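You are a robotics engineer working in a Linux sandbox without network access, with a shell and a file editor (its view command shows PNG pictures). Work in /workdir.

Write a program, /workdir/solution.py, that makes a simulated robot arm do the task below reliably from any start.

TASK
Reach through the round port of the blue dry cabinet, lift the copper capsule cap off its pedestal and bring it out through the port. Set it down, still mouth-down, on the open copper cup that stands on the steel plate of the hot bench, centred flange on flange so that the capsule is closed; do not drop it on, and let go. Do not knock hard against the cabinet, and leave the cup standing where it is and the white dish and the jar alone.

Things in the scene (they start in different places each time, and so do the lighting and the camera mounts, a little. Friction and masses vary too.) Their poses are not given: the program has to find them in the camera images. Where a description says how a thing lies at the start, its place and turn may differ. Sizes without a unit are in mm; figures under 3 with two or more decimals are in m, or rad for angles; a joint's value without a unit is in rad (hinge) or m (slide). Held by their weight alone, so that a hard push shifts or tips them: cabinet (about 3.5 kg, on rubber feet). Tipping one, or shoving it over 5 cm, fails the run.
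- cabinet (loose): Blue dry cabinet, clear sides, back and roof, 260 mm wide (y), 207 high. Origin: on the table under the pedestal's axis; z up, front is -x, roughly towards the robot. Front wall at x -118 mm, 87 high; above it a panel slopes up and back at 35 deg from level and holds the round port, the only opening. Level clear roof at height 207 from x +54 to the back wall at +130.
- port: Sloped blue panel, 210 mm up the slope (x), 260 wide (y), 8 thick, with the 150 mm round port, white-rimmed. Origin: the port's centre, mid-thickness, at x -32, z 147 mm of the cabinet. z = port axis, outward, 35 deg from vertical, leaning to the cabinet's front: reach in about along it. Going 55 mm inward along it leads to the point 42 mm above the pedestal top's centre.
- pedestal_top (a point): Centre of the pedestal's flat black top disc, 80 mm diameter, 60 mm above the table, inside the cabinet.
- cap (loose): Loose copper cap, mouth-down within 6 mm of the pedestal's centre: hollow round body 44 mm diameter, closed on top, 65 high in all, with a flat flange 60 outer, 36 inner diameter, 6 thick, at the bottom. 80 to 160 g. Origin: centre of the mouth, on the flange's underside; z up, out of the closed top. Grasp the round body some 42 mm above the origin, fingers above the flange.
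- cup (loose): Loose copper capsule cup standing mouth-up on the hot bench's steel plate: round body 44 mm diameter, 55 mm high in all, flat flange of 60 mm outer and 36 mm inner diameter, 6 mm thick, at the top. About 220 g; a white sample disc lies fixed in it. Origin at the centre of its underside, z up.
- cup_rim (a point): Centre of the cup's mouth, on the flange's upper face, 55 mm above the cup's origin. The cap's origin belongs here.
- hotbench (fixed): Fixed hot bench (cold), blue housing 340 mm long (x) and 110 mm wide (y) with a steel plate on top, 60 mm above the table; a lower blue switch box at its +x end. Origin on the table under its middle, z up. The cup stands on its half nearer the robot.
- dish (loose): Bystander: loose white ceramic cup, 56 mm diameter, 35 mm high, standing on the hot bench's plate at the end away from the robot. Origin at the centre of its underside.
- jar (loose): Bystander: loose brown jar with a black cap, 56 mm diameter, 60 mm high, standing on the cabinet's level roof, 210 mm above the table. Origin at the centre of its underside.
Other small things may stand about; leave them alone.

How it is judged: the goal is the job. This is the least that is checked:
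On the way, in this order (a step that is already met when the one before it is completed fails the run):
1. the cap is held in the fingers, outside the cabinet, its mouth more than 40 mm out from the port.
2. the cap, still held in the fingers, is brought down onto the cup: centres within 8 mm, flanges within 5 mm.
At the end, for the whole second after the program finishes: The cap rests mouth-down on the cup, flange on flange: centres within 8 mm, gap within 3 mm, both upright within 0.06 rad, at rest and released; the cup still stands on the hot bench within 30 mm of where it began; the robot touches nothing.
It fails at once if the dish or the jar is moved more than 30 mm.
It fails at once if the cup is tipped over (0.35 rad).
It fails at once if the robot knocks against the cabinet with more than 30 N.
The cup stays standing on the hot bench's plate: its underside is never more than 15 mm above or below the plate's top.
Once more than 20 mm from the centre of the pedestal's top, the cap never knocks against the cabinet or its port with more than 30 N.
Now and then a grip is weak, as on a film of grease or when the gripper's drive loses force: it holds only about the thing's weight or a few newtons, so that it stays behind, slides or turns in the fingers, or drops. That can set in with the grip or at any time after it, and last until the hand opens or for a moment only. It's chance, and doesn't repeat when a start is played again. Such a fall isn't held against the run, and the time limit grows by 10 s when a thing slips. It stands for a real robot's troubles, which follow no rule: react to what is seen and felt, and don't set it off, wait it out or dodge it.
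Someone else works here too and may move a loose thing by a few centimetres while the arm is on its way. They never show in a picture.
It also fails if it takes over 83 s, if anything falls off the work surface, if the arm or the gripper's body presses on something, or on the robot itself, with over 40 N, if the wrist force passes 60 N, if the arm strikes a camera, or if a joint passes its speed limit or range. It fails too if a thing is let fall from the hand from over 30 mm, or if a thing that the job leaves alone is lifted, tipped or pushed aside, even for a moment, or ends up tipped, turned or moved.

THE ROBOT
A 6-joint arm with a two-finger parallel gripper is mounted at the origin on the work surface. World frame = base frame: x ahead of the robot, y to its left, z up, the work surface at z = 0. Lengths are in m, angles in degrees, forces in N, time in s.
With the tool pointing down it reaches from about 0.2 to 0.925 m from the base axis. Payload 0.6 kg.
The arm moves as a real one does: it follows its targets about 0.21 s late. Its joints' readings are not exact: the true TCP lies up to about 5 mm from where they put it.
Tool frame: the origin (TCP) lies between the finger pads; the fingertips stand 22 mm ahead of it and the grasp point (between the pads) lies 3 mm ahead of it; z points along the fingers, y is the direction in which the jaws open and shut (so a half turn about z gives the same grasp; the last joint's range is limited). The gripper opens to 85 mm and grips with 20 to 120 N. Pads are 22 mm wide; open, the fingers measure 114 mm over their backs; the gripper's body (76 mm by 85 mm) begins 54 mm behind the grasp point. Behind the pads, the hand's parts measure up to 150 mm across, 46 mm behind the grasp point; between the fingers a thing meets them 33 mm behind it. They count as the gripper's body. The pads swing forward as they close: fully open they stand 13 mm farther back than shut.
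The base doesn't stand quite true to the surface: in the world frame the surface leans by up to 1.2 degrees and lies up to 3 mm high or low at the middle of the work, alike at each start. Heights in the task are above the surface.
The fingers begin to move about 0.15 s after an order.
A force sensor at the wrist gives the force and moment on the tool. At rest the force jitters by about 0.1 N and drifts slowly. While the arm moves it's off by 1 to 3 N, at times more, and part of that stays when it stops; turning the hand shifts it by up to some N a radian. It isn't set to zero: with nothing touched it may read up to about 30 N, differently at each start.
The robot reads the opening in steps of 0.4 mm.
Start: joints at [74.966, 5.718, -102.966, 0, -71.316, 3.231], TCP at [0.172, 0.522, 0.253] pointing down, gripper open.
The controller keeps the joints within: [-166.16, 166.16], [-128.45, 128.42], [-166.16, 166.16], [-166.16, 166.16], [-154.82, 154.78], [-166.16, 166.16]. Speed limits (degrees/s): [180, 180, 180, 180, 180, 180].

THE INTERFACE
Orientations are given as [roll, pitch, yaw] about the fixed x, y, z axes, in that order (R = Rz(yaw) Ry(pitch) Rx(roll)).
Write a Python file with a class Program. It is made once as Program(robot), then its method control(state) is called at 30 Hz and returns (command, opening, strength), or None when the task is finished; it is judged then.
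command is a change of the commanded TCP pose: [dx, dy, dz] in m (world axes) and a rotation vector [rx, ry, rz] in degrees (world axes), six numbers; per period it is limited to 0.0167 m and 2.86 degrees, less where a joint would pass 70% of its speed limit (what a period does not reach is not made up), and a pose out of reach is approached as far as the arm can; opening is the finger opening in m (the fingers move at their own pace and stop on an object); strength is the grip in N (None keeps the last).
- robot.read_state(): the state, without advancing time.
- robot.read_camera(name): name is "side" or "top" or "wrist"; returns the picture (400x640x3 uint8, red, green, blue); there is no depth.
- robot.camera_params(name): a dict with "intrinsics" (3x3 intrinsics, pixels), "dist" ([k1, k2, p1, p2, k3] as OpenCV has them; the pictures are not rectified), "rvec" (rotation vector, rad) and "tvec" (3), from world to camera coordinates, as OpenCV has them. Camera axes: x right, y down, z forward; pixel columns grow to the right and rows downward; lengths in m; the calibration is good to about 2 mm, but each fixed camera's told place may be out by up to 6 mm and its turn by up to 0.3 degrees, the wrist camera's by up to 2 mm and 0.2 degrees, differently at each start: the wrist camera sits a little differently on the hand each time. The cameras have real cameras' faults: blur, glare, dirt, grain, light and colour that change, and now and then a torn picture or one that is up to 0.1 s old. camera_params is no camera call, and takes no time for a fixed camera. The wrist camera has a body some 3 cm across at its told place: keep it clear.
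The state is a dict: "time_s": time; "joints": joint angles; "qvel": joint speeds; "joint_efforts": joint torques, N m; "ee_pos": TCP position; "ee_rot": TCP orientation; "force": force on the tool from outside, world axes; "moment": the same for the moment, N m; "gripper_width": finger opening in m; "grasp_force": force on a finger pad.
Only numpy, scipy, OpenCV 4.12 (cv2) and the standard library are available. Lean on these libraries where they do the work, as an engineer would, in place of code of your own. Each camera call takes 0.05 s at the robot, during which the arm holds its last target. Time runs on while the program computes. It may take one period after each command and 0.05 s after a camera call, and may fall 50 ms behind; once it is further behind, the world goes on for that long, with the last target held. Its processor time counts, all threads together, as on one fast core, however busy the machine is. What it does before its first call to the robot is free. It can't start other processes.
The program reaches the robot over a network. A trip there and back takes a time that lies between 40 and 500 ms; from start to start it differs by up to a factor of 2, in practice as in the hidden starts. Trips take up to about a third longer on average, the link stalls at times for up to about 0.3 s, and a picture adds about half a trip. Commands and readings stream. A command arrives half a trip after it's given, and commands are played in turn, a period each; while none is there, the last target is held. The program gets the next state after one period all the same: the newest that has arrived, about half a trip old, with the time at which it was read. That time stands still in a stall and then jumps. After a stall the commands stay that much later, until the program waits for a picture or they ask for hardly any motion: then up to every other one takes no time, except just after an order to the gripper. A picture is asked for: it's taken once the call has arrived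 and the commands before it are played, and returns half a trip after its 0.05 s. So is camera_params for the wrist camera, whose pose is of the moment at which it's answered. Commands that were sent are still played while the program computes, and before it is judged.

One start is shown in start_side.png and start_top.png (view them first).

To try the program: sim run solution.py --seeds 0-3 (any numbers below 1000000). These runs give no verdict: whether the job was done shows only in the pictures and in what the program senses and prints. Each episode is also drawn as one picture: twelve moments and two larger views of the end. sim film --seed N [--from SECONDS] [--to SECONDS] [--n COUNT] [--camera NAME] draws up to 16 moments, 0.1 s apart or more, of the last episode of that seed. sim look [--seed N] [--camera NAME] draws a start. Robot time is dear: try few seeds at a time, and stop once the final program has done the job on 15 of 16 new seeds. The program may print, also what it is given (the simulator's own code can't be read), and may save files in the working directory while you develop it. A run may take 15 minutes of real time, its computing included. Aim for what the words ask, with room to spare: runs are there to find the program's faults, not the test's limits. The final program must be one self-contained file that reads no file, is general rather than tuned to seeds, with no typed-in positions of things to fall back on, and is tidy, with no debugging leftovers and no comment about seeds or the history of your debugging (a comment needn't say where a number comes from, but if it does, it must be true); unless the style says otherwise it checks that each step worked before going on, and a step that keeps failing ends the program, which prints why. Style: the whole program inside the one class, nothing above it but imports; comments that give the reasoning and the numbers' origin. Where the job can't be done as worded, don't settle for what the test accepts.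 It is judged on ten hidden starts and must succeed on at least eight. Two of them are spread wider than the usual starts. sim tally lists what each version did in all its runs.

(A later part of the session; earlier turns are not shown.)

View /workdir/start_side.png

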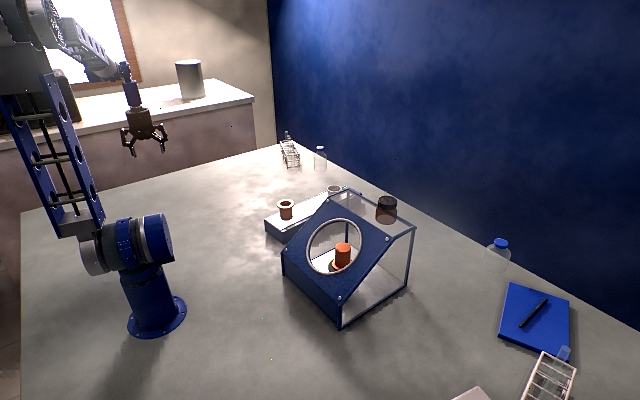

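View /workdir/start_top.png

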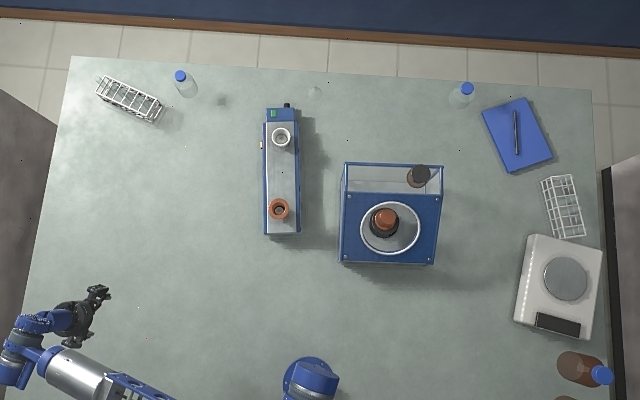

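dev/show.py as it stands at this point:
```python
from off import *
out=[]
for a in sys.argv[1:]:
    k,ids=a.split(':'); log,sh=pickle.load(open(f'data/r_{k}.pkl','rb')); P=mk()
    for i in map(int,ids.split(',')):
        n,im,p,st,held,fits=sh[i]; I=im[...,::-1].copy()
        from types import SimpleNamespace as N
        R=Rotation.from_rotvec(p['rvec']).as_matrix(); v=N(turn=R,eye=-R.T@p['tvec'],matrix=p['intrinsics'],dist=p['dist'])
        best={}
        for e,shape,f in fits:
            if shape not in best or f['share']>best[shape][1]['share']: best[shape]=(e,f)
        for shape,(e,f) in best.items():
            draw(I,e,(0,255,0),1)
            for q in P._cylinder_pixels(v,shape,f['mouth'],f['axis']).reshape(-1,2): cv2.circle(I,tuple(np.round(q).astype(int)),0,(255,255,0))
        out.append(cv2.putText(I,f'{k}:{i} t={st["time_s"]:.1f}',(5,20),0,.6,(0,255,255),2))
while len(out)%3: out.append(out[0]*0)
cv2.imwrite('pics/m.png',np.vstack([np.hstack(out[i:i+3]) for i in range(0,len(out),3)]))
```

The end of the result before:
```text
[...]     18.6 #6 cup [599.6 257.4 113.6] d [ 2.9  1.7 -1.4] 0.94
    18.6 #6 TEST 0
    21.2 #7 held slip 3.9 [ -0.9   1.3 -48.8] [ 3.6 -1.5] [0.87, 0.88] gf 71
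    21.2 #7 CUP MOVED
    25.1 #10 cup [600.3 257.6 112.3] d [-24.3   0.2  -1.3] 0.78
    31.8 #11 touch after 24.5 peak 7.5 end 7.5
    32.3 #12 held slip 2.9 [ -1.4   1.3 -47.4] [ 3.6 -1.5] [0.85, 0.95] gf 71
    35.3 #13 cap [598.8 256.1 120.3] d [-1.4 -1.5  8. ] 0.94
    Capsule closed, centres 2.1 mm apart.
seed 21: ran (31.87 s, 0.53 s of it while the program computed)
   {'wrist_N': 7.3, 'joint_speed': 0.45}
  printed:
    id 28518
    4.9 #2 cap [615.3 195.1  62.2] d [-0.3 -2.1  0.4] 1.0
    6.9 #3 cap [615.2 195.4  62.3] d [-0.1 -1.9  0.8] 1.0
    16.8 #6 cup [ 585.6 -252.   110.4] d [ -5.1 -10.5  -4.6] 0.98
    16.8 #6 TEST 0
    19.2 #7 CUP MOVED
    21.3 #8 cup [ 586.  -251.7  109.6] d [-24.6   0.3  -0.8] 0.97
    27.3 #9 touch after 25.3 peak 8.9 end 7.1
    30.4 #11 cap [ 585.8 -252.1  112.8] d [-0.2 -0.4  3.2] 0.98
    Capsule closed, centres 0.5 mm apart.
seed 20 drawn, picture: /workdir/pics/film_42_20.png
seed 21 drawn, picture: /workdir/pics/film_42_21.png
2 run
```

```bash
cd /workdir; python3 dev/show.py 36476:6,7,8,10,12,13
```

View /workdir/pics/m.png

```bash
cd /workdir; sed -n 1,480p solution.py
```

```bash
cd /workdir; sed -n '481,$p' solution.py
```

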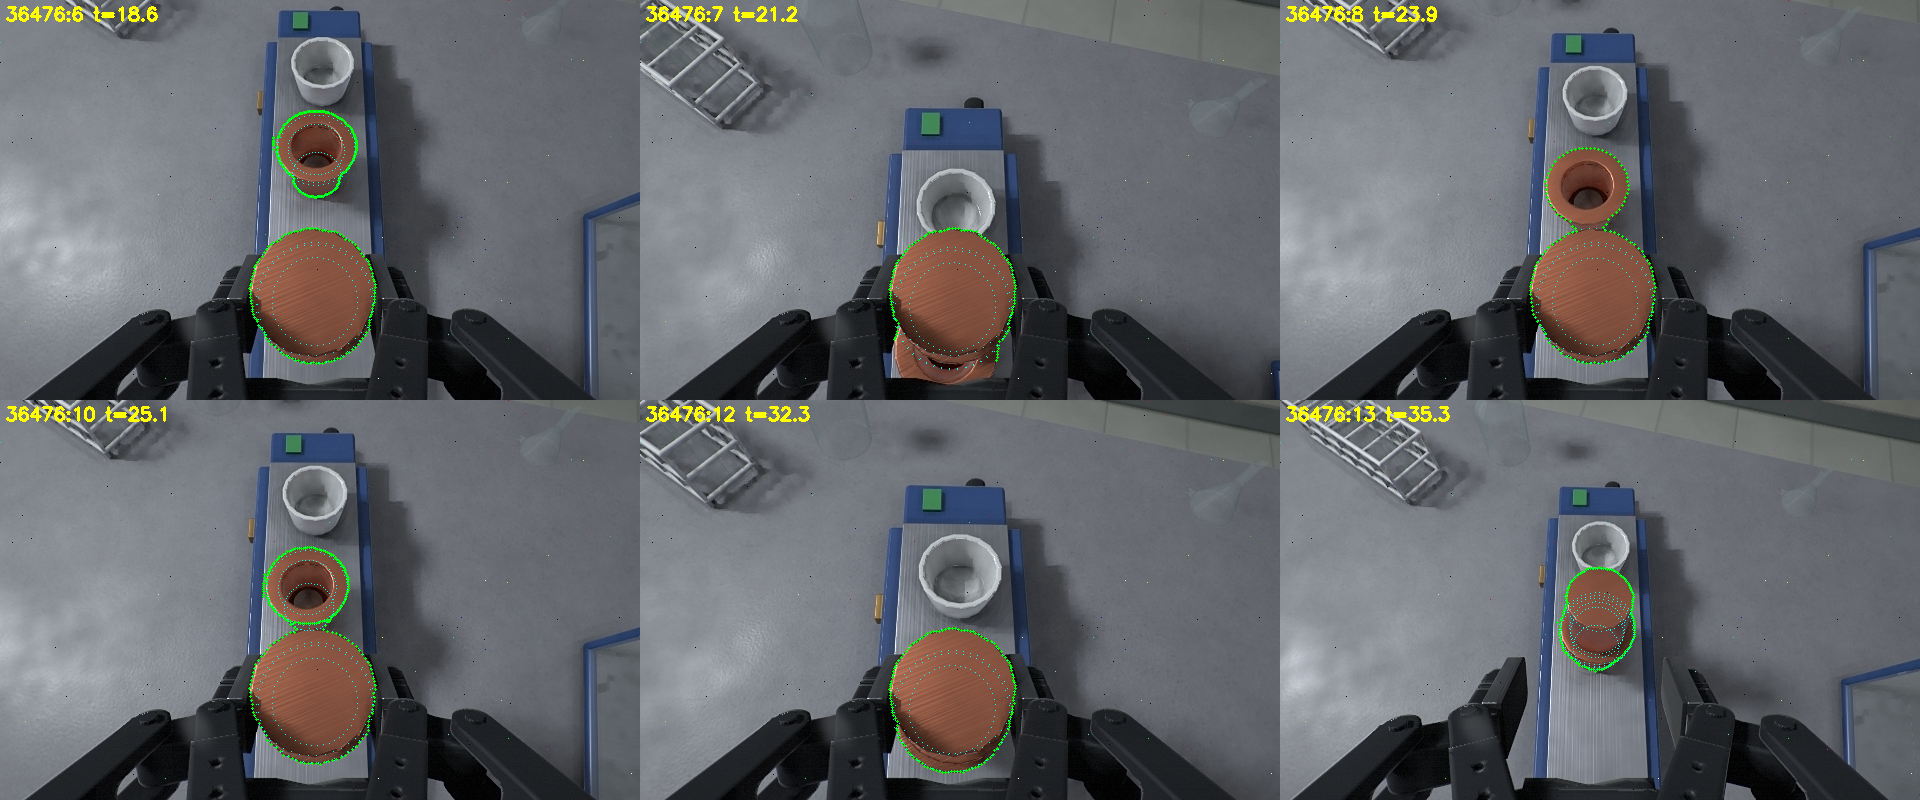

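```text
from types import SimpleNamespace

import cv2
import numpy as np
from scipy.ndimage import gaussian_filter1d, maximum_filter1d, uniform_filter1d
from scipy.optimize import least_squares
from scipy.spatial.transform import Rotation, Slerp


class Program:
    """Takes the cap out through the cabinet's port and closes the cup with it.

    The top camera gives rough places. Everything that has to be exact is measured with
    the wrist camera from close by, where the arm's own 5 mm error mostly cancels.
    The steps are generators that yield one command per period. Units: m, rad, N, s.
    """

    # Sizes from the task's description.
    RATE = 30
    UP = np.array([0.0, 0.0, 1.0])
    SLOPE = np.radians(35)
    PORT = np.array([-0.032, 0.0, 0.147])
    PEDESTAL_TOP = 0.060
    PLATE_TOP = 0.060
    CUP_HEIGHT = 0.055
    GRASP_AHEAD = 0.003
    # Cap and cup as two cylinders each: (radius, from, to), heights counted from the mouth.
    # The radii are 0.7 mm under the nominal ones: fits to pictures from several distances
    # showed the faceted, shaded outlines to be about that much smaller.
    CAP = ((0.0293, 0.0, 0.006), (0.0213, 0.006, 0.065))
    CUP = ((0.0293, -0.006, 0.0), (0.0213, -0.055, -0.006))
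    # Measured in wrist pictures: outer radius of the white rim, and how far up the slope
    # from the port's centre the blue panel ends.
    RIM_RADIUS = 0.082
    PANEL_END = 0.105

    # Gripped at 42 mm, the cap's top edge is 1.5 mm from the tilted palm; at 45 mm, 4 mm.
    GRIP_HEIGHT = 0.045
    GRIP_FORCE = 70
    # Fully open, the hand is as wide as the port. At 58 mm it is 27 mm narrower and
    # still passes the 44 mm body with 7 mm on each side.
    NARROW = 0.058
    WIDE = 0.085
    # A cap on its side rests on its flange and its top edge, 8 mm lower and 59 mm away.
    LYING_DIP = np.arctan2(8, 59)
    # TCP height at which the held cap passes over the tallest thing, the jar (270 mm).
    TRAVEL_HEIGHT = 0.33

    class Failed(Exception):
        """A step cannot be made to work; the message says why."""

    class Retry(Exception):
        """This attempt went wrong, and the cap has to be found and taken anew."""

    def __init__(self, robot):
        self.robot = robot
        self.opening = self.WIDE
        self.white = {}
        self.mount = None  # the wrist camera's turn and place in the tool frame
        self.held = None  # the cap's mouth and axis in the tool frame while it is gripped
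        self.grip_height = self.GRIP_HEIGHT
        self.last_place = None  # where the cap last was; None while it is on the pedestal
        self.steps = self._job()
        cv2.setNumThreads(1)

    def control(self, state):
        self.state = state
        if self.held and self._gripping():
            self.last_place = np.array(state["ee_pos"])
        try:
            return next(self.steps), self.opening, self.GRIP_FORCE
        except StopIteration:
            return None
        except self.Failed as reason:
            print(f"Giving up: {reason}")
            return None

    # ------------------------------------------------------------------ pictures

    def _camera_pose(self, name):
        """A camera's turn (world to camera), place and parameters.

        Asking for the wrist camera's costs a network trip, so its mount is kept."""
        place, hand = self._measured_pose()
        if name == "wrist" and self.mount:
            turn, eye, params = self.mount
            return turn @ hand.as_matrix().T, place + hand.apply(eye), params
        params = self.robot.camera_params(name)
        turn = Rotation.from_rotvec(np.ravel(params["rvec"])).as_matrix()
        eye = -turn.T @ np.ravel(params["tvec"])
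        if name == "wrist":
            self.mount = turn @ hand.as_matrix(), hand.inv().apply(eye - place), params
        return turn, eye, params

    def _picture(self, name):
        """Takes a picture (arm at rest) and returns its colour maps and its camera."""
        image = self.robot.read_camera(name)
        self.state = self.robot.read_state()
        turn, eye, params = self._camera_pose(name)
        # The median filter removes hot pixels, the blur most of the grain.
        rgb = cv2.GaussianBlur(cv2.medianBlur(image, 3).astype(np.float32), (0, 0), 0.8)
        # The middle of each camera's first picture is mostly grey table, which sets the
        # white balance; after that it follows whatever still looks nearly grey.
        pixels = rgb[60:300:4, 100:540:4].reshape(-1, 3)
        if name in self.white:
            red, _, blue = (pixels / self.white[name]).T
            pixels = pixels[np.abs(red - blue) < 0.1 * (red + blue)]
        if len(pixels) > 500:
            grey = np.median(pixels, axis=0) + 1
            self.white[name] = grey / grey.mean()
        red, green, blue = cv2.split(rgb / self.white[name])
        cool = (green + blue) / 2
        # Warmth is positive on copper, negative on blue paint and zero on grey at any
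        # brightness; the 20 keeps the noise of black pixels out of it.
        return SimpleNamespace(
            chroma=red - cool, warmth=(red - cool) / (red + cool + 20), turn=turn, eye=eye,
            matrix=np.array(params["intrinsics"], float), dist=np.array(params["dist"], float))

    @staticmethod
    def _project(view, points):
        local = (points - view.eye).reshape(-1, 3) @ view.turn.T
        pixels, _ = cv2.projectPoints(local, np.zeros(3), np.zeros(3), view.matrix, view.dist)
        return pixels.reshape(*points.shape[:-1], 2)

    @staticmethod
    def _point_at_height(view, pixel, height):
        flat = cv2.undistortPoints(np.reshape(pixel, (1, 1, 2)), view.matrix, view.dist)
        ray = view.turn.T @ np.append(flat, 1.0)
        return view.eye + ray * (height - view.eye[2]) / ray[2]

    @staticmethod
    def _sample(image, pixels):
        return cv2.remap(image, pixels.astype(np.float32), None, cv2.INTER_LINEAR,
                         borderMode=cv2.BORDER_REPLICATE)

    @staticmethod
    def _placed(points, poses):
        """Model points put at one or many poses (x, y, z, yaw)."""
        turns = Rotation.from_euler("z", -poses[..., 3]).as_matrix()
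        return points @ turns + poses[..., None, :3]

    @staticmethod
    def _local(points, pose):
        """World points in the frame of a thing at `pose`."""
        return Rotation.from_euler("z", -pose[3]).apply(points - pose[:3])

    def _snap(self, image, pixels, normals, reach):
        """Moves pixels along their normals to the image's last marked fall.

        The last rather than the steepest, because a shaded flange may lie beyond a bright
        top. Returns the new pixels and which of them found a clear edge."""
        offsets = np.arange(-reach, reach + 0.1, 0.25)
        profiles = self._sample(image, pixels[:, None] + offsets[:, None] * normals[:, None])
        fall = -gaussian_filter1d(profiles, 3, axis=1, order=1, mode="nearest")
        strength = fall.max(axis=1, keepdims=True)
        least = np.maximum(0.35 * strength, 0.12 * np.percentile(strength, 75))
        peaks = (fall == maximum_filter1d(fall, 5, axis=1)) & (fall > least)
        shifts = np.where(peaks, offsets, -reach).max(axis=1, keepdims=True)
        return pixels + shifts * normals, peaks.any(axis=1)

    # ------------------------------------------------------------------ cabinet and bench

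    def _panel_edges(self, inset):
        """Points on the panel's outer face, `inset` into the blue from its edges.

        In the cabinet's frame: 48 around the rim, then 12 on each of the upper edge,
        the lower edge and the two sides."""
        angle = np.linspace(0, 2 * np.pi, 48, endpoint=False) + 0.03
        run, one = np.linspace(-1, 1, 12), np.ones(12)
        flat = np.vstack(
            [np.c_[np.cos(angle), np.sin(angle)] * (self.RIM_RADIUS + inset)]
            + [np.c_[side * (self.PANEL_END - inset) * one, 0.10 * run] for side in (1, -1)]
            + [np.c_[0.08 * run, side * (0.130 - inset) * one] for side in (1, -1)])
        face = np.c_[flat, np.full(len(flat), 0.004)]
        return self.PORT + Rotation.from_euler("y", -self.SLOPE).apply(face)

    def _match_blue(self, view, blue, other, pose, shift, swing):
        """Finds the pose near `pose` that has `blue` points bluest against `other` points.

        A grid over +-shift (along the thing's x and y) and +-swing, then a finer one.
        Returns (contrast, pose)."""
        blueness = np.maximum(-view.warmth, 0)
        for shift, swing in ((shift, swing), ((0.004, 0.004), 0.06)):
            moves = [np.linspace(-far, far, max(5, int(far / 0.003))) for far in shift]
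            turns = np.linspace(-swing, swing, max(7, int(swing / 0.04)))
            grid = np.stack(np.meshgrid(*moves, 0, turns), -1).reshape(-1, 4)
            poses = np.c_[self._placed(grid[:, :3], pose), pose[3] + grid[:, 3]]
            on, off = (self._sample(blueness, self._project(view, self._placed(points, poses)))
                       for points in (blue, other))
            contrast = on.mean(axis=1) - off.mean(axis=1)
            pose = poses[contrast.argmax()]
        return contrast.max(), pose

    def _match_cabinet(self, view, pose, shift, swing):
        blue, other = self._panel_edges(0.007)[::3], self._panel_edges(-0.007)[::3]
        return self._match_blue(view, blue, other, pose, (shift, shift), swing)

    def _match_bench(self, view, place):
        """Finds the blue strips on both sides of the steel plate, then their near ends."""
        def strips(alongs, acrosses):
            return np.array([[x, side * y, self.PLATE_TOP - 0.005]
                             for x in alongs for y in acrosses for side in (1, -1)])

        beside = (-0.045, 0.045, 0.07, 0.095)
        contrast, pose = self._match_blue(
            view, strips(beside, [0.049]), strips(beside, [0.033, 0.066]),
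            np.r_[place[:2], 0, 0], (0.01, 0.035), 0.9)
        _, pose = self._match_blue(
            view, strips([-0.163, -0.15, 0.0, 0.15], [0.049]), strips([-0.178, -0.19], [0.049]),
            pose, (0.17, 0.008), 0.06)
        return contrast, pose

    def _fit_cabinet(self, view, guess):
        """The cabinet's pose from the rim and the panel's upper edge, or None."""
        _, pose = self._match_cabinet(view, guess, 0.05, 0.2)
        edge, inner = self._panel_edges(0.0)[:60], self._panel_edges(0.001)[:60]
        for reach in (10, 4):
            pixels = self._project(view, self._placed(edge, pose))
            normals = self._project(view, self._placed(inner, pose)) - pixels
            normals /= np.linalg.norm(normals, axis=1, keepdims=True)
            found, clear = self._snap(view.chroma, pixels, normals, reach)

            def misfit(trial):
                gaps = (self._project(view, self._placed(edge, trial)) - found) * normals
                # The surface is within about 10 mm of z = 0, given its lean.
                return np.append(gaps.sum(axis=1)[clear], trial[2] / 0.01)

            fit = least_squares(misfit, pose, loss="cauchy", f_scale=reach / 4, x_scale=0.01)
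            pose = fit.x
        return pose if np.sum(np.abs(fit.fun) < 1.5) > len(edge) / 2 else None

    # ------------------------------------------------------------------ cap and cup

    @staticmethod
    def _copper_blobs(warmth, least_warmth, least_area):
        mask = cv2.morphologyEx((warmth > least_warmth).astype(np.uint8), cv2.MORPH_OPEN,
                                np.ones((3, 3), np.uint8))
        blobs = []
        for outline in cv2.findContours(mask, cv2.RETR_EXTERNAL, cv2.CHAIN_APPROX_NONE)[0]:
            moments = cv2.moments(outline)
            if moments["m00"] > least_area:
                centre = np.array([moments["m10"], moments["m01"]]) / moments["m00"]
                blobs.append(SimpleNamespace(centre=centre, area=moments["m00"],
                                             outline=outline[:, 0].astype(float)))
        return blobs

    def _blob_edge(self, view, blob):
        """About 120 points of the blob's outline, moved onto the true colour edge."""
        outline = gaussian_filter1d(blob.outline, 2, axis=0, mode="wrap")
        along = gaussian_filter1d(blob.outline, 3, axis=0, order=1, mode="wrap")
        normals = along[:, ::-1] * [-1, 1] / (np.linalg.norm(along, axis=1, keepdims=True) + 1e-9)
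        step = max(1, len(outline) // 120)
        found, clear = self._snap(view.chroma, outline[::step], normals[::step], 4)
        return found[clear] if clear.sum() > 20 else found

    def _cylinder_pixels(self, view, shape, mouth, axis):
        """For each of the shape's cylinders, the picture of its two end circles."""
        first = np.cross(axis, [0.6, 0.64, 0.48])  # any direction that is not along the axis
        first /= np.linalg.norm(first)
        angle = np.linspace(0, 2 * np.pi, 48, endpoint=False)[:, None]
        circle = np.cos(angle) * first + np.sin(angle) * np.cross(axis, first)
        return self._project(view, np.array([
            np.vstack([mouth + height * axis + radius * circle for height in heights])
            for radius, *heights in shape]))

    def _outside_by(self, view, shape, mouth, axis, pixels):
        """Signed distance of pixels from the shape's silhouette.

        A cylinder's silhouette is convex, so the distance is the largest over its
        tangent lines; the union of the cylinders takes the smallest of those."""
        angle = np.linspace(0, 2 * np.pi, 72, endpoint=False)
        directions = np.array([np.cos(angle), np.sin(angle)])
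        extent = (self._cylinder_pixels(view, shape, mouth, axis) @ directions).max(axis=1)
        return (pixels @ directions - extent[:, None]).max(axis=2).min(axis=0)

    def _fit_copper(self, view, edge, shape, mouth, axis, tilt_doubt=0.003):
        """Fits a shape's mouth and axis to edge points, starting from the given ones.

        The result's `share` is the part of the edge that lies on the silhouette; the
        robust loss lets the rest go, such as stretches hidden by the fingers."""
        across = np.linalg.svd(axis[None])[2][1:]
        doubt = np.array([0.05, 0.05, 0.01, tilt_doubt, tilt_doubt])

        def posed(change):
            # A cap that turns does so about the place where it is gripped.
            turned = Rotation.from_rotvec(change[3:] @ across).apply(axis)
            return mouth + change[:3] + self.grip_height * (axis - turned), turned

        def misfit(change, scale):
            gaps = self._outside_by(view, shape, *posed(change), edge)
            return np.r_[np.sign(gaps) * scale * np.sqrt(np.log1p((gaps / scale) ** 2)),
                         change / doubt]

        change = np.zeros(5)
        for scale in (5.0, 1.0):
            fit = least_squares(misfit, change, args=(scale,), ftol=1e-3, max_nfev=20,
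                                x_scale=[0.01, 0.01, 0.01, 0.2, 0.2])
            change = fit.x
        mouth, axis = posed(change)
        return SimpleNamespace(mouth=mouth, axis=axis, cost=fit.cost,
                               share=np.mean(np.abs(fit.fun[:-5]) < 1.1))

    def _best_fit(self, view, least_area, fits_for):
        """The best of `fits_for(blob)` over the copper blobs, or None if none is good.

        The lowest warmth keeps shaded and hazy copper; the higher ones are for when a
        warm background runs into the outline."""
        best = SimpleNamespace(share=0)
        for least_warmth in (0.05, 0.09, 0.14):
            fits = [fit for blob in self._copper_blobs(view.warmth, least_warmth, least_area)
                    for fit in fits_for(blob)]
            best = max([best] + fits, key=lambda fit: fit.share)
            if best.share > 0.75:
                break
        return best if best.share > 0.5 else None

    def _find_near(self, view, shape, mouth, axis, within, tilt_doubt=0.003):
        """The cap or cup at about this height and attitude, `within` of `mouth`, or None."""
        middle = np.mean(shape[1][1:]) * axis

        def fits_for(blob):
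            start = self._point_at_height(view, blob.centre, (mouth + middle)[2]) - middle
            if np.linalg.norm(start - mouth) > within:
                return []
            fit = self._fit_copper(view, self._blob_edge(view, blob), shape, start, axis,
                                   tilt_doubt)
            return [fit] if abs(fit.mouth[2] - mouth[2]) < 0.025 else []

        return self._best_fit(view, 800, fits_for)

    def _find_held(self, view):
        """The cap's pose between the fingers, or None if it is not seen there."""
        place, hand = self._measured_pose()
        mouth, axis = place + hand.apply(self.held.mouth), hand.apply(self.held.axis)

        def fits_for(blob):
            if np.linalg.norm(blob.centre - self._project(view, place)) > 90:
                return []
            edge = self._blob_edge(view, blob)
            edge = edge[edge[:, 1] < 374]  # the palm hides the picture's last rows
            # If most of the outline lies as before, the rest is the cup's, running into it.
            gaps = self._outside_by(view, self.CAP, mouth, axis, edge)
            if np.mean(np.abs(gaps) < 1.5) > 0.5:
                edge = edge[gaps < 12]
            slid = self._fit_copper(view, edge, self.CAP, mouth, axis, tilt_doubt=1e-4)
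            turned = self._fit_copper(view, edge, self.CAP, mouth, axis, tilt_doubt=0.1)
            # A free fit's tilt scatters by a degree, so a turn has to be clear to count.
            clear = turned.axis @ axis < np.cos(0.04) and turned.cost < 0.8 * slid.cost
            return [turned if clear else slid]

        return self._best_fit(view, 5000, fits_for)

    def _find_fallen(self, view, place):
        """The cap, however it has come to rest near `place`, or None."""
        # Ways to rest, as (axis, mouth's height): mouth down, mouth up, or on its side.
        rests = [(self.UP, 0.0), (-self.UP, 0.065)] + [
            (self._lying_axis(heading), 0.030) for heading in np.radians(range(0, 360, 60))]

        floors = [0.0]
        if np.all(np.abs(self._local(place, self.bench)[:2]) < [0.19, 0.07]):
            floors += [self.PLATE_TOP, self.PLATE_TOP + self.CUP_HEIGHT]
        floors = self.cabinet[2] + np.array(floors)

        def fits_for(blob):
            spot = self._point_at_height(view, blob.centre, floors.mean() + 0.03)
            if np.linalg.norm((spot - place)[:2]) > 0.08:
                return []
            edge, fits = self._blob_edge(view, blob), []
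            for axis, height in rests:
                middle = 0.03 * axis
                start = self._point_at_height(view, blob.centre, floors.mean() + height + middle[2])
                fit = self._fit_copper(view, edge, self.CAP, start - middle, axis,
                                       tilt_doubt=0.003 if abs(axis[2]) == 1 else 0.5)
                # The outline's size gives the height roughly; the nearest floor, exactly.
                resting = height + floors[np.abs(floors + height - fit.mouth[2]).argmin()]
                if abs(fit.axis[2] - axis[2]) < 0.3 and abs(fit.mouth[2] - resting) < 0.04:
                    fit.mouth = self._point_at_height(view, self._project(view, fit.mouth), resting)
                    fits.append(fit)
            # The bare cup looks like a cap with its mouth up.
            return [fit for fit in sorted(fits, key=lambda fit: fit.cost)[:1]
                    if fit.axis[2] > -0.9 or np.linalg.norm(fit.mouth - self.cup) > 0.045]

        fit = self._best_fit(view, 700, fits_for)
        if fit is None:
            # A cap right beside the cup makes one blob with it.
            fit = self._best_fit(self._without(view, self.CUP, self.cup, self.UP), 700, fits_for)
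        return fit

    def _lying_axis(self, heading):
        return Rotation.from_euler("yz", [self.LYING_DIP, heading]).apply([1, 0, 0])

    def _without(self, view, shape, mouth, axis):
        """The view with a known thing's silhouette, and 5 pixels around it, made grey."""
        warmth = view.warmth.copy()
        for pixels in self._cylinder_pixels(view, shape, mouth, axis):
            hull = cv2.convexHull(np.round(pixels).astype(np.int32))
            cv2.fillConvexPoly(warmth, hull, 0)
            cv2.polylines(warmth, [hull], True, 0, 10)
        return SimpleNamespace(**{**vars(view), "warmth": warmth})

    def _cup_has_moved(self, view):
        """Whether copper shows beside the cup's place, in a view without the cap."""
        rest = self._without(view, self.CUP, self.cup, self.UP)
        return any(np.linalg.norm(self._point_at_height(view, blob.centre, self.cup[2]) - self.cup)
                   < 0.06 for blob in self._copper_blobs(rest.warmth, 0.17, 300))

    def _look(self, find, camera="wrist"):
        """Applies `find` to a new picture; to up to three, as one may be torn or blurred."""
        for _ in range(3):
            view = self._picture(camera)
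            found = find(view)
            if found is not None:
                break
        return found, view

    # ------------------------------------------------------------------ reach and room

    @staticmethod
    def _pose_of(joints):
        """The TCP's pose. The link offsets were fitted to the arm's own readings."""
        links = ((0, 0.0109, 0.2488), (0, 0, 0.457), (0, 0, 0.5316),
                 (0, -0.0418, 0), (0, 0, 0.2799), (0, 0, 0))
        axes = np.array([[0, 0, 1], [0, 1, 0], [0, -1, 0], [0, 0, 1], [0, -1, 0], [0, 0, 1]])
        angles = joints + [0, 0, 0, 0, 0, np.pi]
        place, turn = np.zeros(3), np.eye(3)
        for joint, link in zip(Rotation.from_rotvec(axes * angles[:, None]).as_matrix(), links):
            turn = turn @ joint
            place = place + turn @ link
        return place, turn

    def _joints_for(self, place, hand):
        """Joints for a pose, or None if they are near a limit or the wrist is near straight."""
        wanted = hand.as_matrix()

        def miss(joints):
            reached, turn = self._pose_of(joints)
            return np.r_[reached - place, 0.3 * (turn - wanted).ravel()]

        bearing = np.arctan2(place[1], place[0])
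        start = [bearing, 0.1, -1.9, 0, -1.2, bearing - np.arctan2(wanted[1, 0], wanted[0, 0])]
        fit = least_squares(miss, start, method="lm", max_nfev=200)
        joints = (fit.x + np.pi) % (2 * np.pi) - np.pi
        low, high = np.radians([[-160, -120, -162, -100, -140, -158],
                                [160, 120, -20, 100, -14, 158]])
        return joints if fit.cost < 1e-8 and np.all((low < joints) & (joints < high)) else None

    def _room(self, place, hand, opening):
        """The least gap between the hand, as a set of balls, and the things around it."""
        balls = [(0, 0, -0.095, 0.045), (0, 0, -0.15, 0.04), (0, 0, -0.21, 0.04),
                 (0, 0, -0.28, 0.08), (*self.mount[1], 0.025)]
        for side in (1, -1):
            balls += [(0, side * (opening / 2 + 0.005), 0.008, 0.013),
                      (0, side * (opening / 2 + 0.016), -0.043, 0.018), (0, side * 0.046, -0.08, 0.02)]
        balls = np.array(balls)
        return self._gaps(place + hand.apply(balls[:, :3]), balls[:, 3]).min()

    def _gaps(self, centres, radii):
        """The gaps from balls to the cabinet, jar, bench, dish, cup and the robot's base."""
        def box(points, low, high):
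            return np.linalg.norm(points - np.clip(points, low, high), axis=1)

        def post(points, radius, height):
            return np.hypot(np.maximum(np.linalg.norm(points[:, :2], axis=1) - radius, 0),
                            np.maximum(points[:, 2] - height, 0))

        cabinet, bench = self._local(centres, self.cabinet), self._local(centres, self.bench)
        over_panel = (cabinet - self.PORT) @ [-np.sin(self.SLOPE), 0, np.cos(self.SLOPE)] - 0.008
        # The jar and the dish are taken to fill the roof and the bench's far end.
        return np.min([
            np.maximum(box(cabinet, [-0.122, -0.134, 0], [0.134, 0.134, 0.21]), over_panel),
            box(cabinet, [0.06, -0.13, 0.2], [0.13, 0.13, 0.27]),
            box(bench, [-0.17, -0.055, 0], [0.22, 0.055, self.PLATE_TOP]),
            box(bench, [0.08, -0.045, 0], [0.17, 0.045, self.PLATE_TOP + 0.035]),
            post(centres - self.cup, 0.03, 0), post(centres, 0.09, 0.30)], axis=0) - radii

    def _roomiest(self, options):
        """Of options in order of liking, each a list of poses, the first within reach that
        has 20 mm of room; failing that the one with the most, or None. Gives its first pose."""
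        rooms = [min(0.02, *(self._room(*pose, self._passing_width()) for pose in poses))
                 for poses in options]
```

```text
        for index in np.argsort(np.negative(rooms), kind="stable"):
            if rooms[index] > 0.002 and all(self._joints_for(*pose) is not None
                                            for pose in options[index]):
                return options[index][0]
        return None

    @staticmethod
    def _turns_up_to(degrees):
        """Turns both ways in steps of 15 degrees, the smallest first."""
        return np.radians(sorted(range(-degrees, degrees + 1, 15), key=abs))

    # ------------------------------------------------------------------ motion

    def _measured_pose(self):
        return (np.array(self.state["ee_pos"]),
                Rotation.from_euler("xyz", self.state["ee_rot"], degrees=True))

    @staticmethod
    def _leaning(yaw, tilt):
        """The hand pointing `tilt` from straight down towards `yaw`, camera uppermost."""
        return Rotation.from_euler("xyz", [np.pi, -tilt, yaw])

    @staticmethod
    def _backed_off(place, hand, distance):
        return place - hand.apply([0, 0, distance]), hand

    def _step(self, place, hand):
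        """The command that takes the commanded pose to this one."""
        command = np.r_[place - self.place, (hand * self.hand.inv()).as_rotvec(degrees=True)]
        self.place, self.hand = place, hand
        return command

    def _wait(self, seconds):
        for _ in range(round(seconds * self.RATE)):
            yield np.zeros(6)

    def _settle(self):
        """Waits until the arm has caught up with its commands. False if it does not."""
        for _ in range(2 * self.RATE):
            yield np.zeros(6)
            place, hand = self._measured_pose()
            if (np.linalg.norm(place - self.place) < 0.002
                    and (hand * self.hand.inv()).magnitude() < 0.015
                    and np.abs(self.state["qvel"]).max() < 0.6):
                return True
        # Motion that the controller cut short is not made up: go on from where the arm is.
        self.place, self.hand = self._measured_pose()
        return False

    def _move(self, *poses, speed, force_limit=np.inf):
        """Moves through (place, hand) poses, at one speed or one for each, and settles.

        False if the arm did not get there or was stopped by a force."""
        places, hands = zip((self.place, self.hand), *poses)
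        hands = Rotation.concatenate(hands)
        # 0.8 rad/s leaves the wrist joints, which may turn faster than the hand, in bounds.
        spans = np.maximum(np.linalg.norm(np.diff(places, axis=0), axis=1) / speed,
                           (hands[1:] * hands[:-1].inv()).magnitude() / 0.8) + 1e-3
        knots = np.r_[0, np.cumsum(spans)]
        # Two running means round off the start, the corners and the end, and keep the
        # acceleration near a tenth of gravity.
        blend = 2 * int(2 + 8 * np.max(speed)) + 1
        times = np.clip(np.arange(-blend, knots[-1] * self.RATE + blend) / self.RATE, 0, knots[-1])
        path = np.column_stack([np.interp(times, knots, row) for row in np.transpose(places)]
                               + [times])
        for _ in range(2):
            path = uniform_filter1d(path, blend, axis=0, mode="nearest")
        turns = Slerp(knots, hands)(np.clip(path[:, 3], 0, knots[-1]))
        free = np.array(self.state["force"])
        for place, hand in zip(path[:, :3], turns):
            if np.linalg.norm(self.state["force"] - free) > force_limit:
                # The commands are ahead of the arm: take back what it has not yet done.
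                yield from self._move(self._measured_pose(), speed=0.12)
                return False
            yield self._step(place, hand)
        if (yield from self._settle()):
            return True
        # Near a straight wrist the joints' speed limit can cut a move short: finish it slowly.
        return np.max(speed) > 0.05 and (yield from self._move(poses[-1], speed=0.05, force_limit=8))

    def _travel(self, place, hand, way_out=None):
        """Goes, by way of the pose `way_out` if given, up, across and down to a pose."""
        start, start_hand = way_out or (self.place, self.hand)
        # The lowest crossing with 25 mm to spare is the quickest, and the shortest fall for
        # a cap that slips. At 0.215 m it still clears a flask, measured as 140 mm high.
        for height in np.linspace(0.215, self.TRAVEL_HEIGHT + 0.02, 6):
            ends = [np.r_[point[:2], max(point[2], height)] for point in (start, place)]
            across = list(zip(np.linspace(*ends, 12), self._hands_between(*ends, start_hand, hand)))
            gaps = [self._room(*pose, self.state["gripper_width"]) for pose in across]
            if self.held:
                gaps += [self._gaps((point + turn.apply(self.held.mouth))[None], 0.03)[0]
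                         for point, turn in across]
            if min(gaps) > 0.025:
                break
        if not (yield from self._move((start, start_hand), *across, (place, hand),
                                      speed=[0.2] + [0.3] * 12 + [0.2])):
            raise self.Failed("the arm does not get to where it is sent")

    def _hands_between(self, start, end, start_hand, end_hand):
        """12 attitudes from one to the other. A large turn follows the joints, since the
        short way round may lead through the last joint's limit."""
        if (end_hand * start_hand.inv()).magnitude() > 0.5:
            joints = self._joints_for(start, start_hand), self._joints_for(end, end_hand)
            if joints[0] is not None and joints[1] is not None:
                return Rotation.from_matrix([self._pose_of(q)[1] for q in np.linspace(*joints, 12)])
        return Slerp([0, 1], Rotation.concatenate([start_hand, end_hand]))(np.linspace(0, 1, 12))

    def _touch_down(self, quick, slow):
        """Lowers the cap until it bears, by at most `quick` and then, gently, `slow`."""
        readings = []
        for _ in range(5):
            readings.append(self.state["force"][2])
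            yield np.zeros(6)
        free, gentle = np.mean(readings), self.place[2] - quick
        for _ in range(10 * self.RATE):
            height = self.state["ee_pos"][2]
            readings.append(self.state["force"][2])
            # The cap weighs up to 1.6 N, so 3 N more means that it is being pressed on.
            if min(readings[-2:]) - free > 3 or not self._gripping():
                yield self._step(np.r_[self.place[:2], height], self.hand)
                break
            if height < gentle - slow + 0.001:
                break
            # The arm gives about 3 N per mm of overtravel. Limiting the commands' lead
            # over the readings limits that force, however late the link is.
            speed, lead = (0.02, 0.006) if self.place[2] > gentle else (0.005, 0.0025)
            target = max(self.place[2] - speed / self.RATE, height - lead, gentle - slow)
            yield self._step(np.r_[self.place[:2], min(target, self.place[2])], self.hand)
        yield from self._wait(0.4)

    # ------------------------------------------------------------------ gripping

    def _passing_width(self):
        """The opening that passes the body, or the 16 mm wider flange if that is gripped."""
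        return self.NARROW + (0.016 if self.grip_height < 0.01 else 0)

    def _open(self):
        self.opening, self.held = self._passing_width(), None
        for _ in range(3 * self.RATE):
            yield np.zeros(6)
            if self.state["gripper_width"] > self.opening - 0.002:
                return
        raise self.Failed("the fingers do not open")

    def _gripping(self):
        """Whether the fingers are stopped by something as wide as the gripped part."""
        return 0.009 < self._passing_width() - self.state["gripper_width"] < 0.024

    def _check_hold(self):
        """Measures the cap in the hand anew.

        Returns how far its mouth has slipped, and the view without the cap."""
        # In the makeshift grips for laying it down, the fingers hide too much of the cap.
        if self._gripping() and self.grip_height == self.GRIP_HEIGHT:
            fit, view = self._look(self._find_held)
        else:
            fit, view = None, self._picture("wrist")
        if not self._gripping():
            raise self.Retry("the cap is not in the fingers")
        place, hand = self._measured_pose()
        before = self.held.mouth
        if fit is not None:  # a cap that is felt but not seen keeps its last measured pose
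            self.held = SimpleNamespace(mouth=hand.inv().apply(fit.mouth - place),
                                        axis=hand.inv().apply(fit.axis))
        mouth, axis = place + hand.apply(self.held.mouth), hand.apply(self.held.axis)
        return np.linalg.norm(self.held.mouth - before), self._without(view, self.CAP, mouth, axis)

    def _grip_place(self, mouth, axis, hand):
        """The TCP's place for gripping the cap with this hand."""
        return mouth + self.grip_height * axis - hand.apply([0, 0, self.GRASP_AHEAD])

    def _grip_and_lift(self, mouth, axis, hand):
        """Goes the last 90 mm to the cap, grips it, lifts it 12 mm and sees that it came along."""
        place = self._grip_place(mouth, axis, hand)
        if not (yield from self._move(self._backed_off(place, hand, 0.09), (place, hand),
                                      speed=0.05, force_limit=8)):
            raise self.Retry("the hand met something on its way to the cap")
        for _ in range(3):
            self.opening = 0.0
            for _ in range(2 * self.RATE):
                yield np.zeros(6)
                if self.state["grasp_force"] > self.GRIP_FORCE / 2:
                    break
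            yield from self._wait(0.1)
            self.held = SimpleNamespace(mouth=hand.inv().apply(mouth - place),
                                        axis=hand.inv().apply(axis))
            self._check_hold()
            yield from self._move((place + 0.012 * self.UP, hand), speed=0.05)
            slip, _ = self._check_hold()
            if slip < 0.003 and self.state["grasp_force"] > self.GRIP_FORCE / 2:
                return
            print("The grip is weak: setting the cap down to grip it again.")
            yield from self._touch_down(0.012, 0.0)
            yield from self._open()
            fit, _ = self._look(lambda view: self._find_near(view, self.CAP, mouth, axis, 0.03))
            if fit is None or np.linalg.norm((fit.mouth - mouth)[:2]) > 0.012:
                raise self.Retry("the cap has shifted")
            mouth = np.r_[fit.mouth[:2], mouth[2]]
            place = self._grip_place(mouth, axis, hand)
            yield from self._move((place, hand), speed=0.04)
        raise self.Retry("the grip stays weak")

    def _let_go(self):
        yield from self._open()
        yield from self._move(self._backed_off(self.place, self.hand, 0.11), speed=0.12)

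    # ------------------------------------------------------------------ the job

    def _copper_spots(self, view):
        """(place, warmth) of whatever has about the cap's size and colour in the top view."""
        spots = []
        # Overexposure pales the copper, a warm light tints the steel: hence several levels.
        for least_warmth in (0.03, 0.06, 0.11):
            for blob in self._copper_blobs(view.warmth, least_warmth, 80):
                place = self._point_at_height(view, blob.centre, 0.1)
                warmth = cv2.getRectSubPix(view.warmth, (19, 19), tuple(blob.centre)).mean()
                if blob.area < 900 and warmth > 0.04 and np.linalg.norm(place[:2]) < 0.925:
                    spots.append((place, warmth))
        return spots

    def _survey(self, view):
        """Rough (cabinet, bench, cup) from the top view, or None.

        Of the copper-coloured spots, the cap is the one with the blue panel around it and
        the cup the one between the bench's blue strips."""
        spots = self._copper_spots(view)
        panel, cabinet = max((self._match_cabinet(view, np.r_[place[:2], 0, 0], 0.025, 0.9)
                              for place, _ in spots), key=lambda match: match[0], default=(0, None))
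        if panel < 0.06:  # a third of the usual contrast, as for the strips below
            return None
        strips, bench, cup, _ = max(
            ((*self._match_bench(view, place), place, warmth) for place, warmth in spots
             if np.any(np.abs(self._local(place, cabinet)[:2]) > [0.18, 0.15])),
            key=lambda match: match[0] * np.sqrt(match[3]), default=(0, None, None, 0))
        if strips < 0.04:
            return None
        return cabinet, bench, np.r_[cup[:2], self.PLATE_TOP + self.CUP_HEIGHT]

    def _cabinet_and_cap(self, view):
        cabinet = self._fit_cabinet(view, self.cabinet)
        if cabinet is None:
            return None
        top = cabinet[:3] + self.PEDESTAL_TOP * self.UP
        cap = self._find_near(view, self.CAP, top, self.UP, 0.05)
        if cap is None:
            return None
        # The rim is the larger feature and tells the height better than the cap does.
        return cabinet, self._point_at_height(view, self._project(view, cap.mouth), top[2])

    def _take_from_cabinet(self):
        """Grips and lifts the cap. Returns the way out, or None if the cap is not there."""
        hand = self._leaning(self.cabinet[3], self.SLOPE)
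        cap = self.cabinet[:3] + self.PEDESTAL_TOP * self.UP
        # From 170 mm the whole rim is in view.
        yield from self._travel(*self._backed_off(self._grip_place(cap, self.UP, hand), hand, 0.17))
        self.opening = self.NARROW
        # The hand goes in only when two looks in a row agree: things may have been moved.
        for look in range(5):
            found, _ = self._look(self._cabinet_and_cap)
            if found is None:
                return None
            moved = np.linalg.norm((found[1] - cap)[:2])
            self.cabinet, cap = found
            # The cap is round, so for one that stands off centre the hand may turn about
            # it until the knuckles are near the middle of the port again.
            ahead, aside, _ = self._local(cap, self.cabinet) - self.PORT
            turn = np.arctan2(aside - np.clip(aside, -0.003, 0.003), max(ahead, 0.02))
            # For one far to the front it comes in steeper, as far as the camera has room.
            tilt = np.clip(np.arctan2(ahead + 0.008, 0.042), np.radians(20), self.SLOPE)
            hand = self._leaning(self.cabinet[3] + np.clip(turn, -0.5, 0.5), tilt)
            if look > 0 and moved < 0.004:
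                yield from self._grip_and_lift(cap, self.UP, hand)
                # The mouth starts 80 mm inside the port and so ends 80 mm outside it.
                return self._backed_off(self.place, hand, 0.16)
            yield from self._move(self._backed_off(self._grip_place(cap, self.UP, hand), hand, 0.10),
                                  speed=0.15)
        raise self.Retry("the cap's place does not settle")

    def _new_spot(self, view):
        """Where the top view has gained most copper since the start, or None."""
        best, most = None, 0.06
        for place, warmth in self._copper_spots(view):
            pixel = tuple(self._project(view, place))
            gain = warmth - max(0, cv2.getRectSubPix(self.first_view.warmth, (19, 19), pixel).mean())
            if gain > most and np.linalg.norm(place - self.cup) > 0.05:
                best, most = place, gain
        return best

    def _search(self):
        """The pose of a cap that has left the hand: roughly from above, then from the wrist."""
        place = self.last_place
        # Last held at the table's level or just over the cup, it has not gone far.
        if place[2] > 0.07 and np.linalg.norm(place - self.cup) > 0.07:
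            place = self._new_spot(self._picture("top"))
            if place is None:
                yield from self._travel(*self.first_pose)  # the arm may be hiding it
                place = self._new_spot(self._picture("top"))
            if place is None:
                place = self.cup  # on or against the cup it makes no spot of its own
        if np.all(np.abs(self._local(place, self.cabinet)[:2]) < 0.11):
            raise self.Failed("the cap has fallen inside the cabinet, out of the hand's reach")
        bearing = np.arctan2(place[1], place[0])
        away = np.copysign(1, self._local(place, self.cabinet)[1])
        # Seen from one side, the cap's outline tells which way up it is.
        for aside in (0.1 * away, -0.1 * away):
            offset = Rotation.from_euler("z", bearing).apply([-0.07, aside, 0])
            yield from self._travel(np.r_[place[:2], self.TRAVEL_HEIGHT - 0.02] + offset,
                                    self._leaning(bearing, 0.2))
            fit = self._find_fallen(self._picture("wrist"), place)
            if fit is not None:
                return fit
        raise self.Failed("the cap is nowhere to be seen")

    def _approach(self, mouth, axis, hand):
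        """The pose that grips the cap, and two on the way there."""
        place = self._grip_place(mouth, axis, hand)
        return [self._backed_off(place, hand, distance) for distance in (0, 0.05, 0.11)]

    def _hand_for_lying(self, axis, tilt, roll=0.0):
        """The hand that comes from above at `tilt` degrees to a lying cap's closed end."""
        lying = Rotation.align_vectors([axis, -self.UP], [self.UP, [1, 0, 0]], [np.inf, 1])[0]
        return lying * self._leaning(roll, np.radians(tilt))

    def _plan_grip(self, fit):
        """Chooses the grip's height, and (mouth, axis, hand), for a cap outside the cabinet."""
        yaws = self.bench[3] + self._turns_up_to(120)
        if fit.axis[2] > 0.9:
            mouth, axis = fit.mouth, self.UP
            grips = [(self.GRIP_HEIGHT,
                      [self._leaning(yaw, tilt) for tilt in (self.SLOPE, 0.25) for yaw in yaws])]
        elif fit.axis[2] < -0.9:
            # By the flange, leaning by half of the turn that will lay the cap on its side.
            mouth, axis = fit.mouth, -self.UP
            grips = [(0.003, [self._leaning(yaw, np.pi / 4) for yaw in yaws])]
        else:
            # Taken 3 mm above its axis, so that the fingertips stay off the floor.
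            mouth = fit.mouth + 0.003 * self.UP
            axis = self._lying_axis(np.arctan2(fit.axis[1], fit.axis[0]))
            # Best from the closed end, so that the hand still points downwards with the cap
            # upright; under 52 degrees the camera comes too low. Otherwise from straight above.
            slanted = [self._hand_for_lying(axis, tilt, roll)
                       for tilt in (52, 62) for roll in (0, 0.15, -0.15)]
            steep = [self._hand_for_lying(axis, tilt) * Rotation.from_euler("z", turn)
                     for turn in (0, np.pi) for tilt in (98, 108)]
            grips = [(self.GRIP_HEIGHT, slanted), (0.035, steep), (0.003, steep)]
        for self.grip_height, hands in grips:
            pose = self._roomiest([self._approach(mouth, axis, hand) for hand in hands])
            if pose is not None:
                self.opening = self._passing_width()
                return mouth, axis, pose[1]
        raise self.Failed("the hand has no room or no reach where the cap lies")

    def _take_from_outside(self):
        """Finds, grips and lifts a cap that was dropped or badly set. Returns the way out."""
        fit = yield from self._search()
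        mouth, axis, hand = self._plan_grip(fit)
        for _ in range(3):
            yield from self._travel(*self._approach(mouth, axis, hand)[-1])
            height, doubt = fit.mouth[2], 0.003 if abs(axis[2]) > 0.9 else 0.2
            fit, view = self._look(
                lambda view: self._find_near(view, self.CAP, mouth, axis, 0.05, doubt))
            if fit is None:
                break
            fit.mouth = self._point_at_height(view, self._project(view, fit.mouth),
                                              max(height, fit.mouth[2]))
            mouth, axis, hand = self._plan_grip(fit)
            if (hand * self.hand.inv()).magnitude() < 0.35:
                yield from self._grip_and_lift(mouth, axis, hand)
                # Beyond 70 degrees to the cap's axis the hand would be too low at the cup.
                if -self.held.axis[2] < np.cos(np.radians(70)):
                    yield from self._lay_down()
                    raise self.Retry("the cap had to be laid down for a better grip")
                return self.place + 0.03 * self.UP, hand
        raise self.Retry("the cap does not look the same from close by")

    def _lay_down(self):
        """Lays the cap on its side on the free table between the robot, the cabinet and the
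        bench, turned so that it can be taken again from its closed end."""
        middle = (self.cabinet + self.bench)[:2] / 2
        options = []
        for turn in self._turns_up_to(180)[::3]:
            hand = self._leaning(self.hand.as_euler("xyz")[2] + turn, 0)
            hanging = hand.apply(self.held.axis)
            axis = self._lying_axis(np.arctan2(hanging[1], hanging[0]))
            hand = Rotation.align_vectors(axis, hanging)[0] * hand
            for share in (0.7, 0.58, 0.85):
                mouth = np.r_[share * middle, self.cabinet[2] + 0.030]
                place = mouth - hand.apply(self.held.mouth)
                options.append([(place + 0.025 * self.UP, hand), (place, hand),
                                self._backed_off(place, hand, 0.11),
                                *self._approach(mouth, axis, self._hand_for_lying(axis, 52))])
        pose = self._roomiest(options)
        if pose is None:
            raise self.Failed("there is no room to lay the cap down")
        yield from self._travel(*pose)
        yield from self._touch_down(0.018, 0.016)

    def _pose_for_mouth(self, mouth, hand):
        """The pose closest to `hand` that holds the cap upright with its mouth there."""
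        hand = Rotation.align_vectors(self.UP, hand.apply(self.held.axis))[0] * hand
        return mouth - hand.apply(self.held.mouth), hand

    def _cup_viewpoint(self):
        """Where to measure the cup from: 110 mm short of it, since the held cap hides what
        is below it, and on a side that leaves the hand room to set the cap down."""
        options = []
        for yaw in self.bench[3] + self._turns_up_to(75):
            hand = self._leaning(yaw, self.SLOPE)
            mouth = self.cup + [-0.11 * np.cos(yaw), -0.11 * np.sin(yaw), 0.05]
            setting = self._pose_for_mouth(self.cup, hand)
            options.append([(mouth - hand.apply(self.held.mouth), hand), setting,
                            self._backed_off(*setting, 0.11)])
        pose = self._roomiest(options)
        if pose is None:
            raise self.Failed("the hand has no room or no reach at the cup")
        return pose

    def _lower_onto_cup(self):
        """From the viewpoint: True when the cap, still held, rests on the cup."""
        hand = self.hand
        yield from self._move(self._pose_for_mouth(self.cup + 0.03 * self.UP, hand), speed=0.15)
        slip, view = self._check_hold()
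        if self._cup_has_moved(view):
            return False
        if slip > 0.0015:
            yield from self._move(self._pose_for_mouth(self.cup + 0.03 * self.UP, hand), speed=0.05)
        # The camera gives the rim's height to about 3 mm, so the last 6 mm go by feel.
        yield from self._touch_down(0.024, 0.014)
        self._check_hold()
        place, hand = self._measured_pose()
        miss = place + hand.apply(self.held.mouth) - self.cup
        # Within these bounds the cap stands safely, and a fresh grip corrects it best.
        if np.linalg.norm(miss[:2]) < 0.01 and abs(miss[2]) < 0.01:
            return True
        yield from self._move((self.place + 0.03 * self.UP, self.hand), speed=0.1)
        return False

    def _put_on_cup(self, way_out):
        """Carries the cap to the cup, sets it down, lets go and draws back."""
        for _ in range(4):
            yield from self._travel(*self._cup_viewpoint(), way_out)
            way_out = None
            _, view = self._check_hold()
            cup = self._find_near(view, self.CUP, self.cup, self.UP, 0.09)
            if cup is None:
                # It may have been moved in under the cap: look from farther back.
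                self.cup = self.cup + np.append(0.3 * (self.place - self.cup)[:2], 0)
                continue
            moved, self.cup = np.linalg.norm((cup.mouth - self.cup)[:2]), cup.mouth
            if moved < 0.025 and (yield from self._lower_onto_cup()):
                yield from self._let_go()
                return
        raise self.Failed("the cap cannot be brought down centred on the cup")

    def _check_closed(self):
        """Sees that the released cap stands on the cup, well within the allowed 8 mm.

        The two are fitted as one, which shows about three quarters of a true offset."""
        cap, view = self._look(
            lambda view: self._find_near(view, self.CAP + self.CUP, self.cup, self.UP, 0.05))
        if cap is None:
            raise self.Retry("the cap is not seen on the cup")
        miss = np.linalg.norm((cap.mouth - self.cup)[:2])
        if miss > 0.0035 or self._cup_has_moved(self._without(view, self.CAP, cap.mouth, cap.axis)):
            raise self.Retry("the cap stands off centre")
        print(f"Capsule closed, centres {1000 * miss:.1f} mm apart.")

    def _job(self):
        self.place, self.hand = self.first_pose = self._measured_pose()
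        found, self.first_view = self._look(self._survey, "top")
        if found is None:
            raise self.Failed("the cabinet and the cup are not seen from above")
        self.cabinet, self.bench, self.cup = found
        self._picture("wrist")  # of the bare table, for the white balance and the mount
        for _ in range(4):
            try:
                way_out = None
                if (self.last_place is None
                        or np.linalg.norm((self.last_place - self.cabinet[:3])[:2]) < 0.08):
                    way_out = yield from self._take_from_cabinet()
                if way_out is None and self.last_place is None:
                    raise self.Retry("no cap is seen on the pedestal")
                yield from self._put_on_cup(way_out or (yield from self._take_from_outside()))
                self._check_closed()
                return
            except self.Retry as reason:
                print(f"Starting over: {reason}.")
                yield from self._let_go()
        raise self.Failed("four attempts have failed")
```

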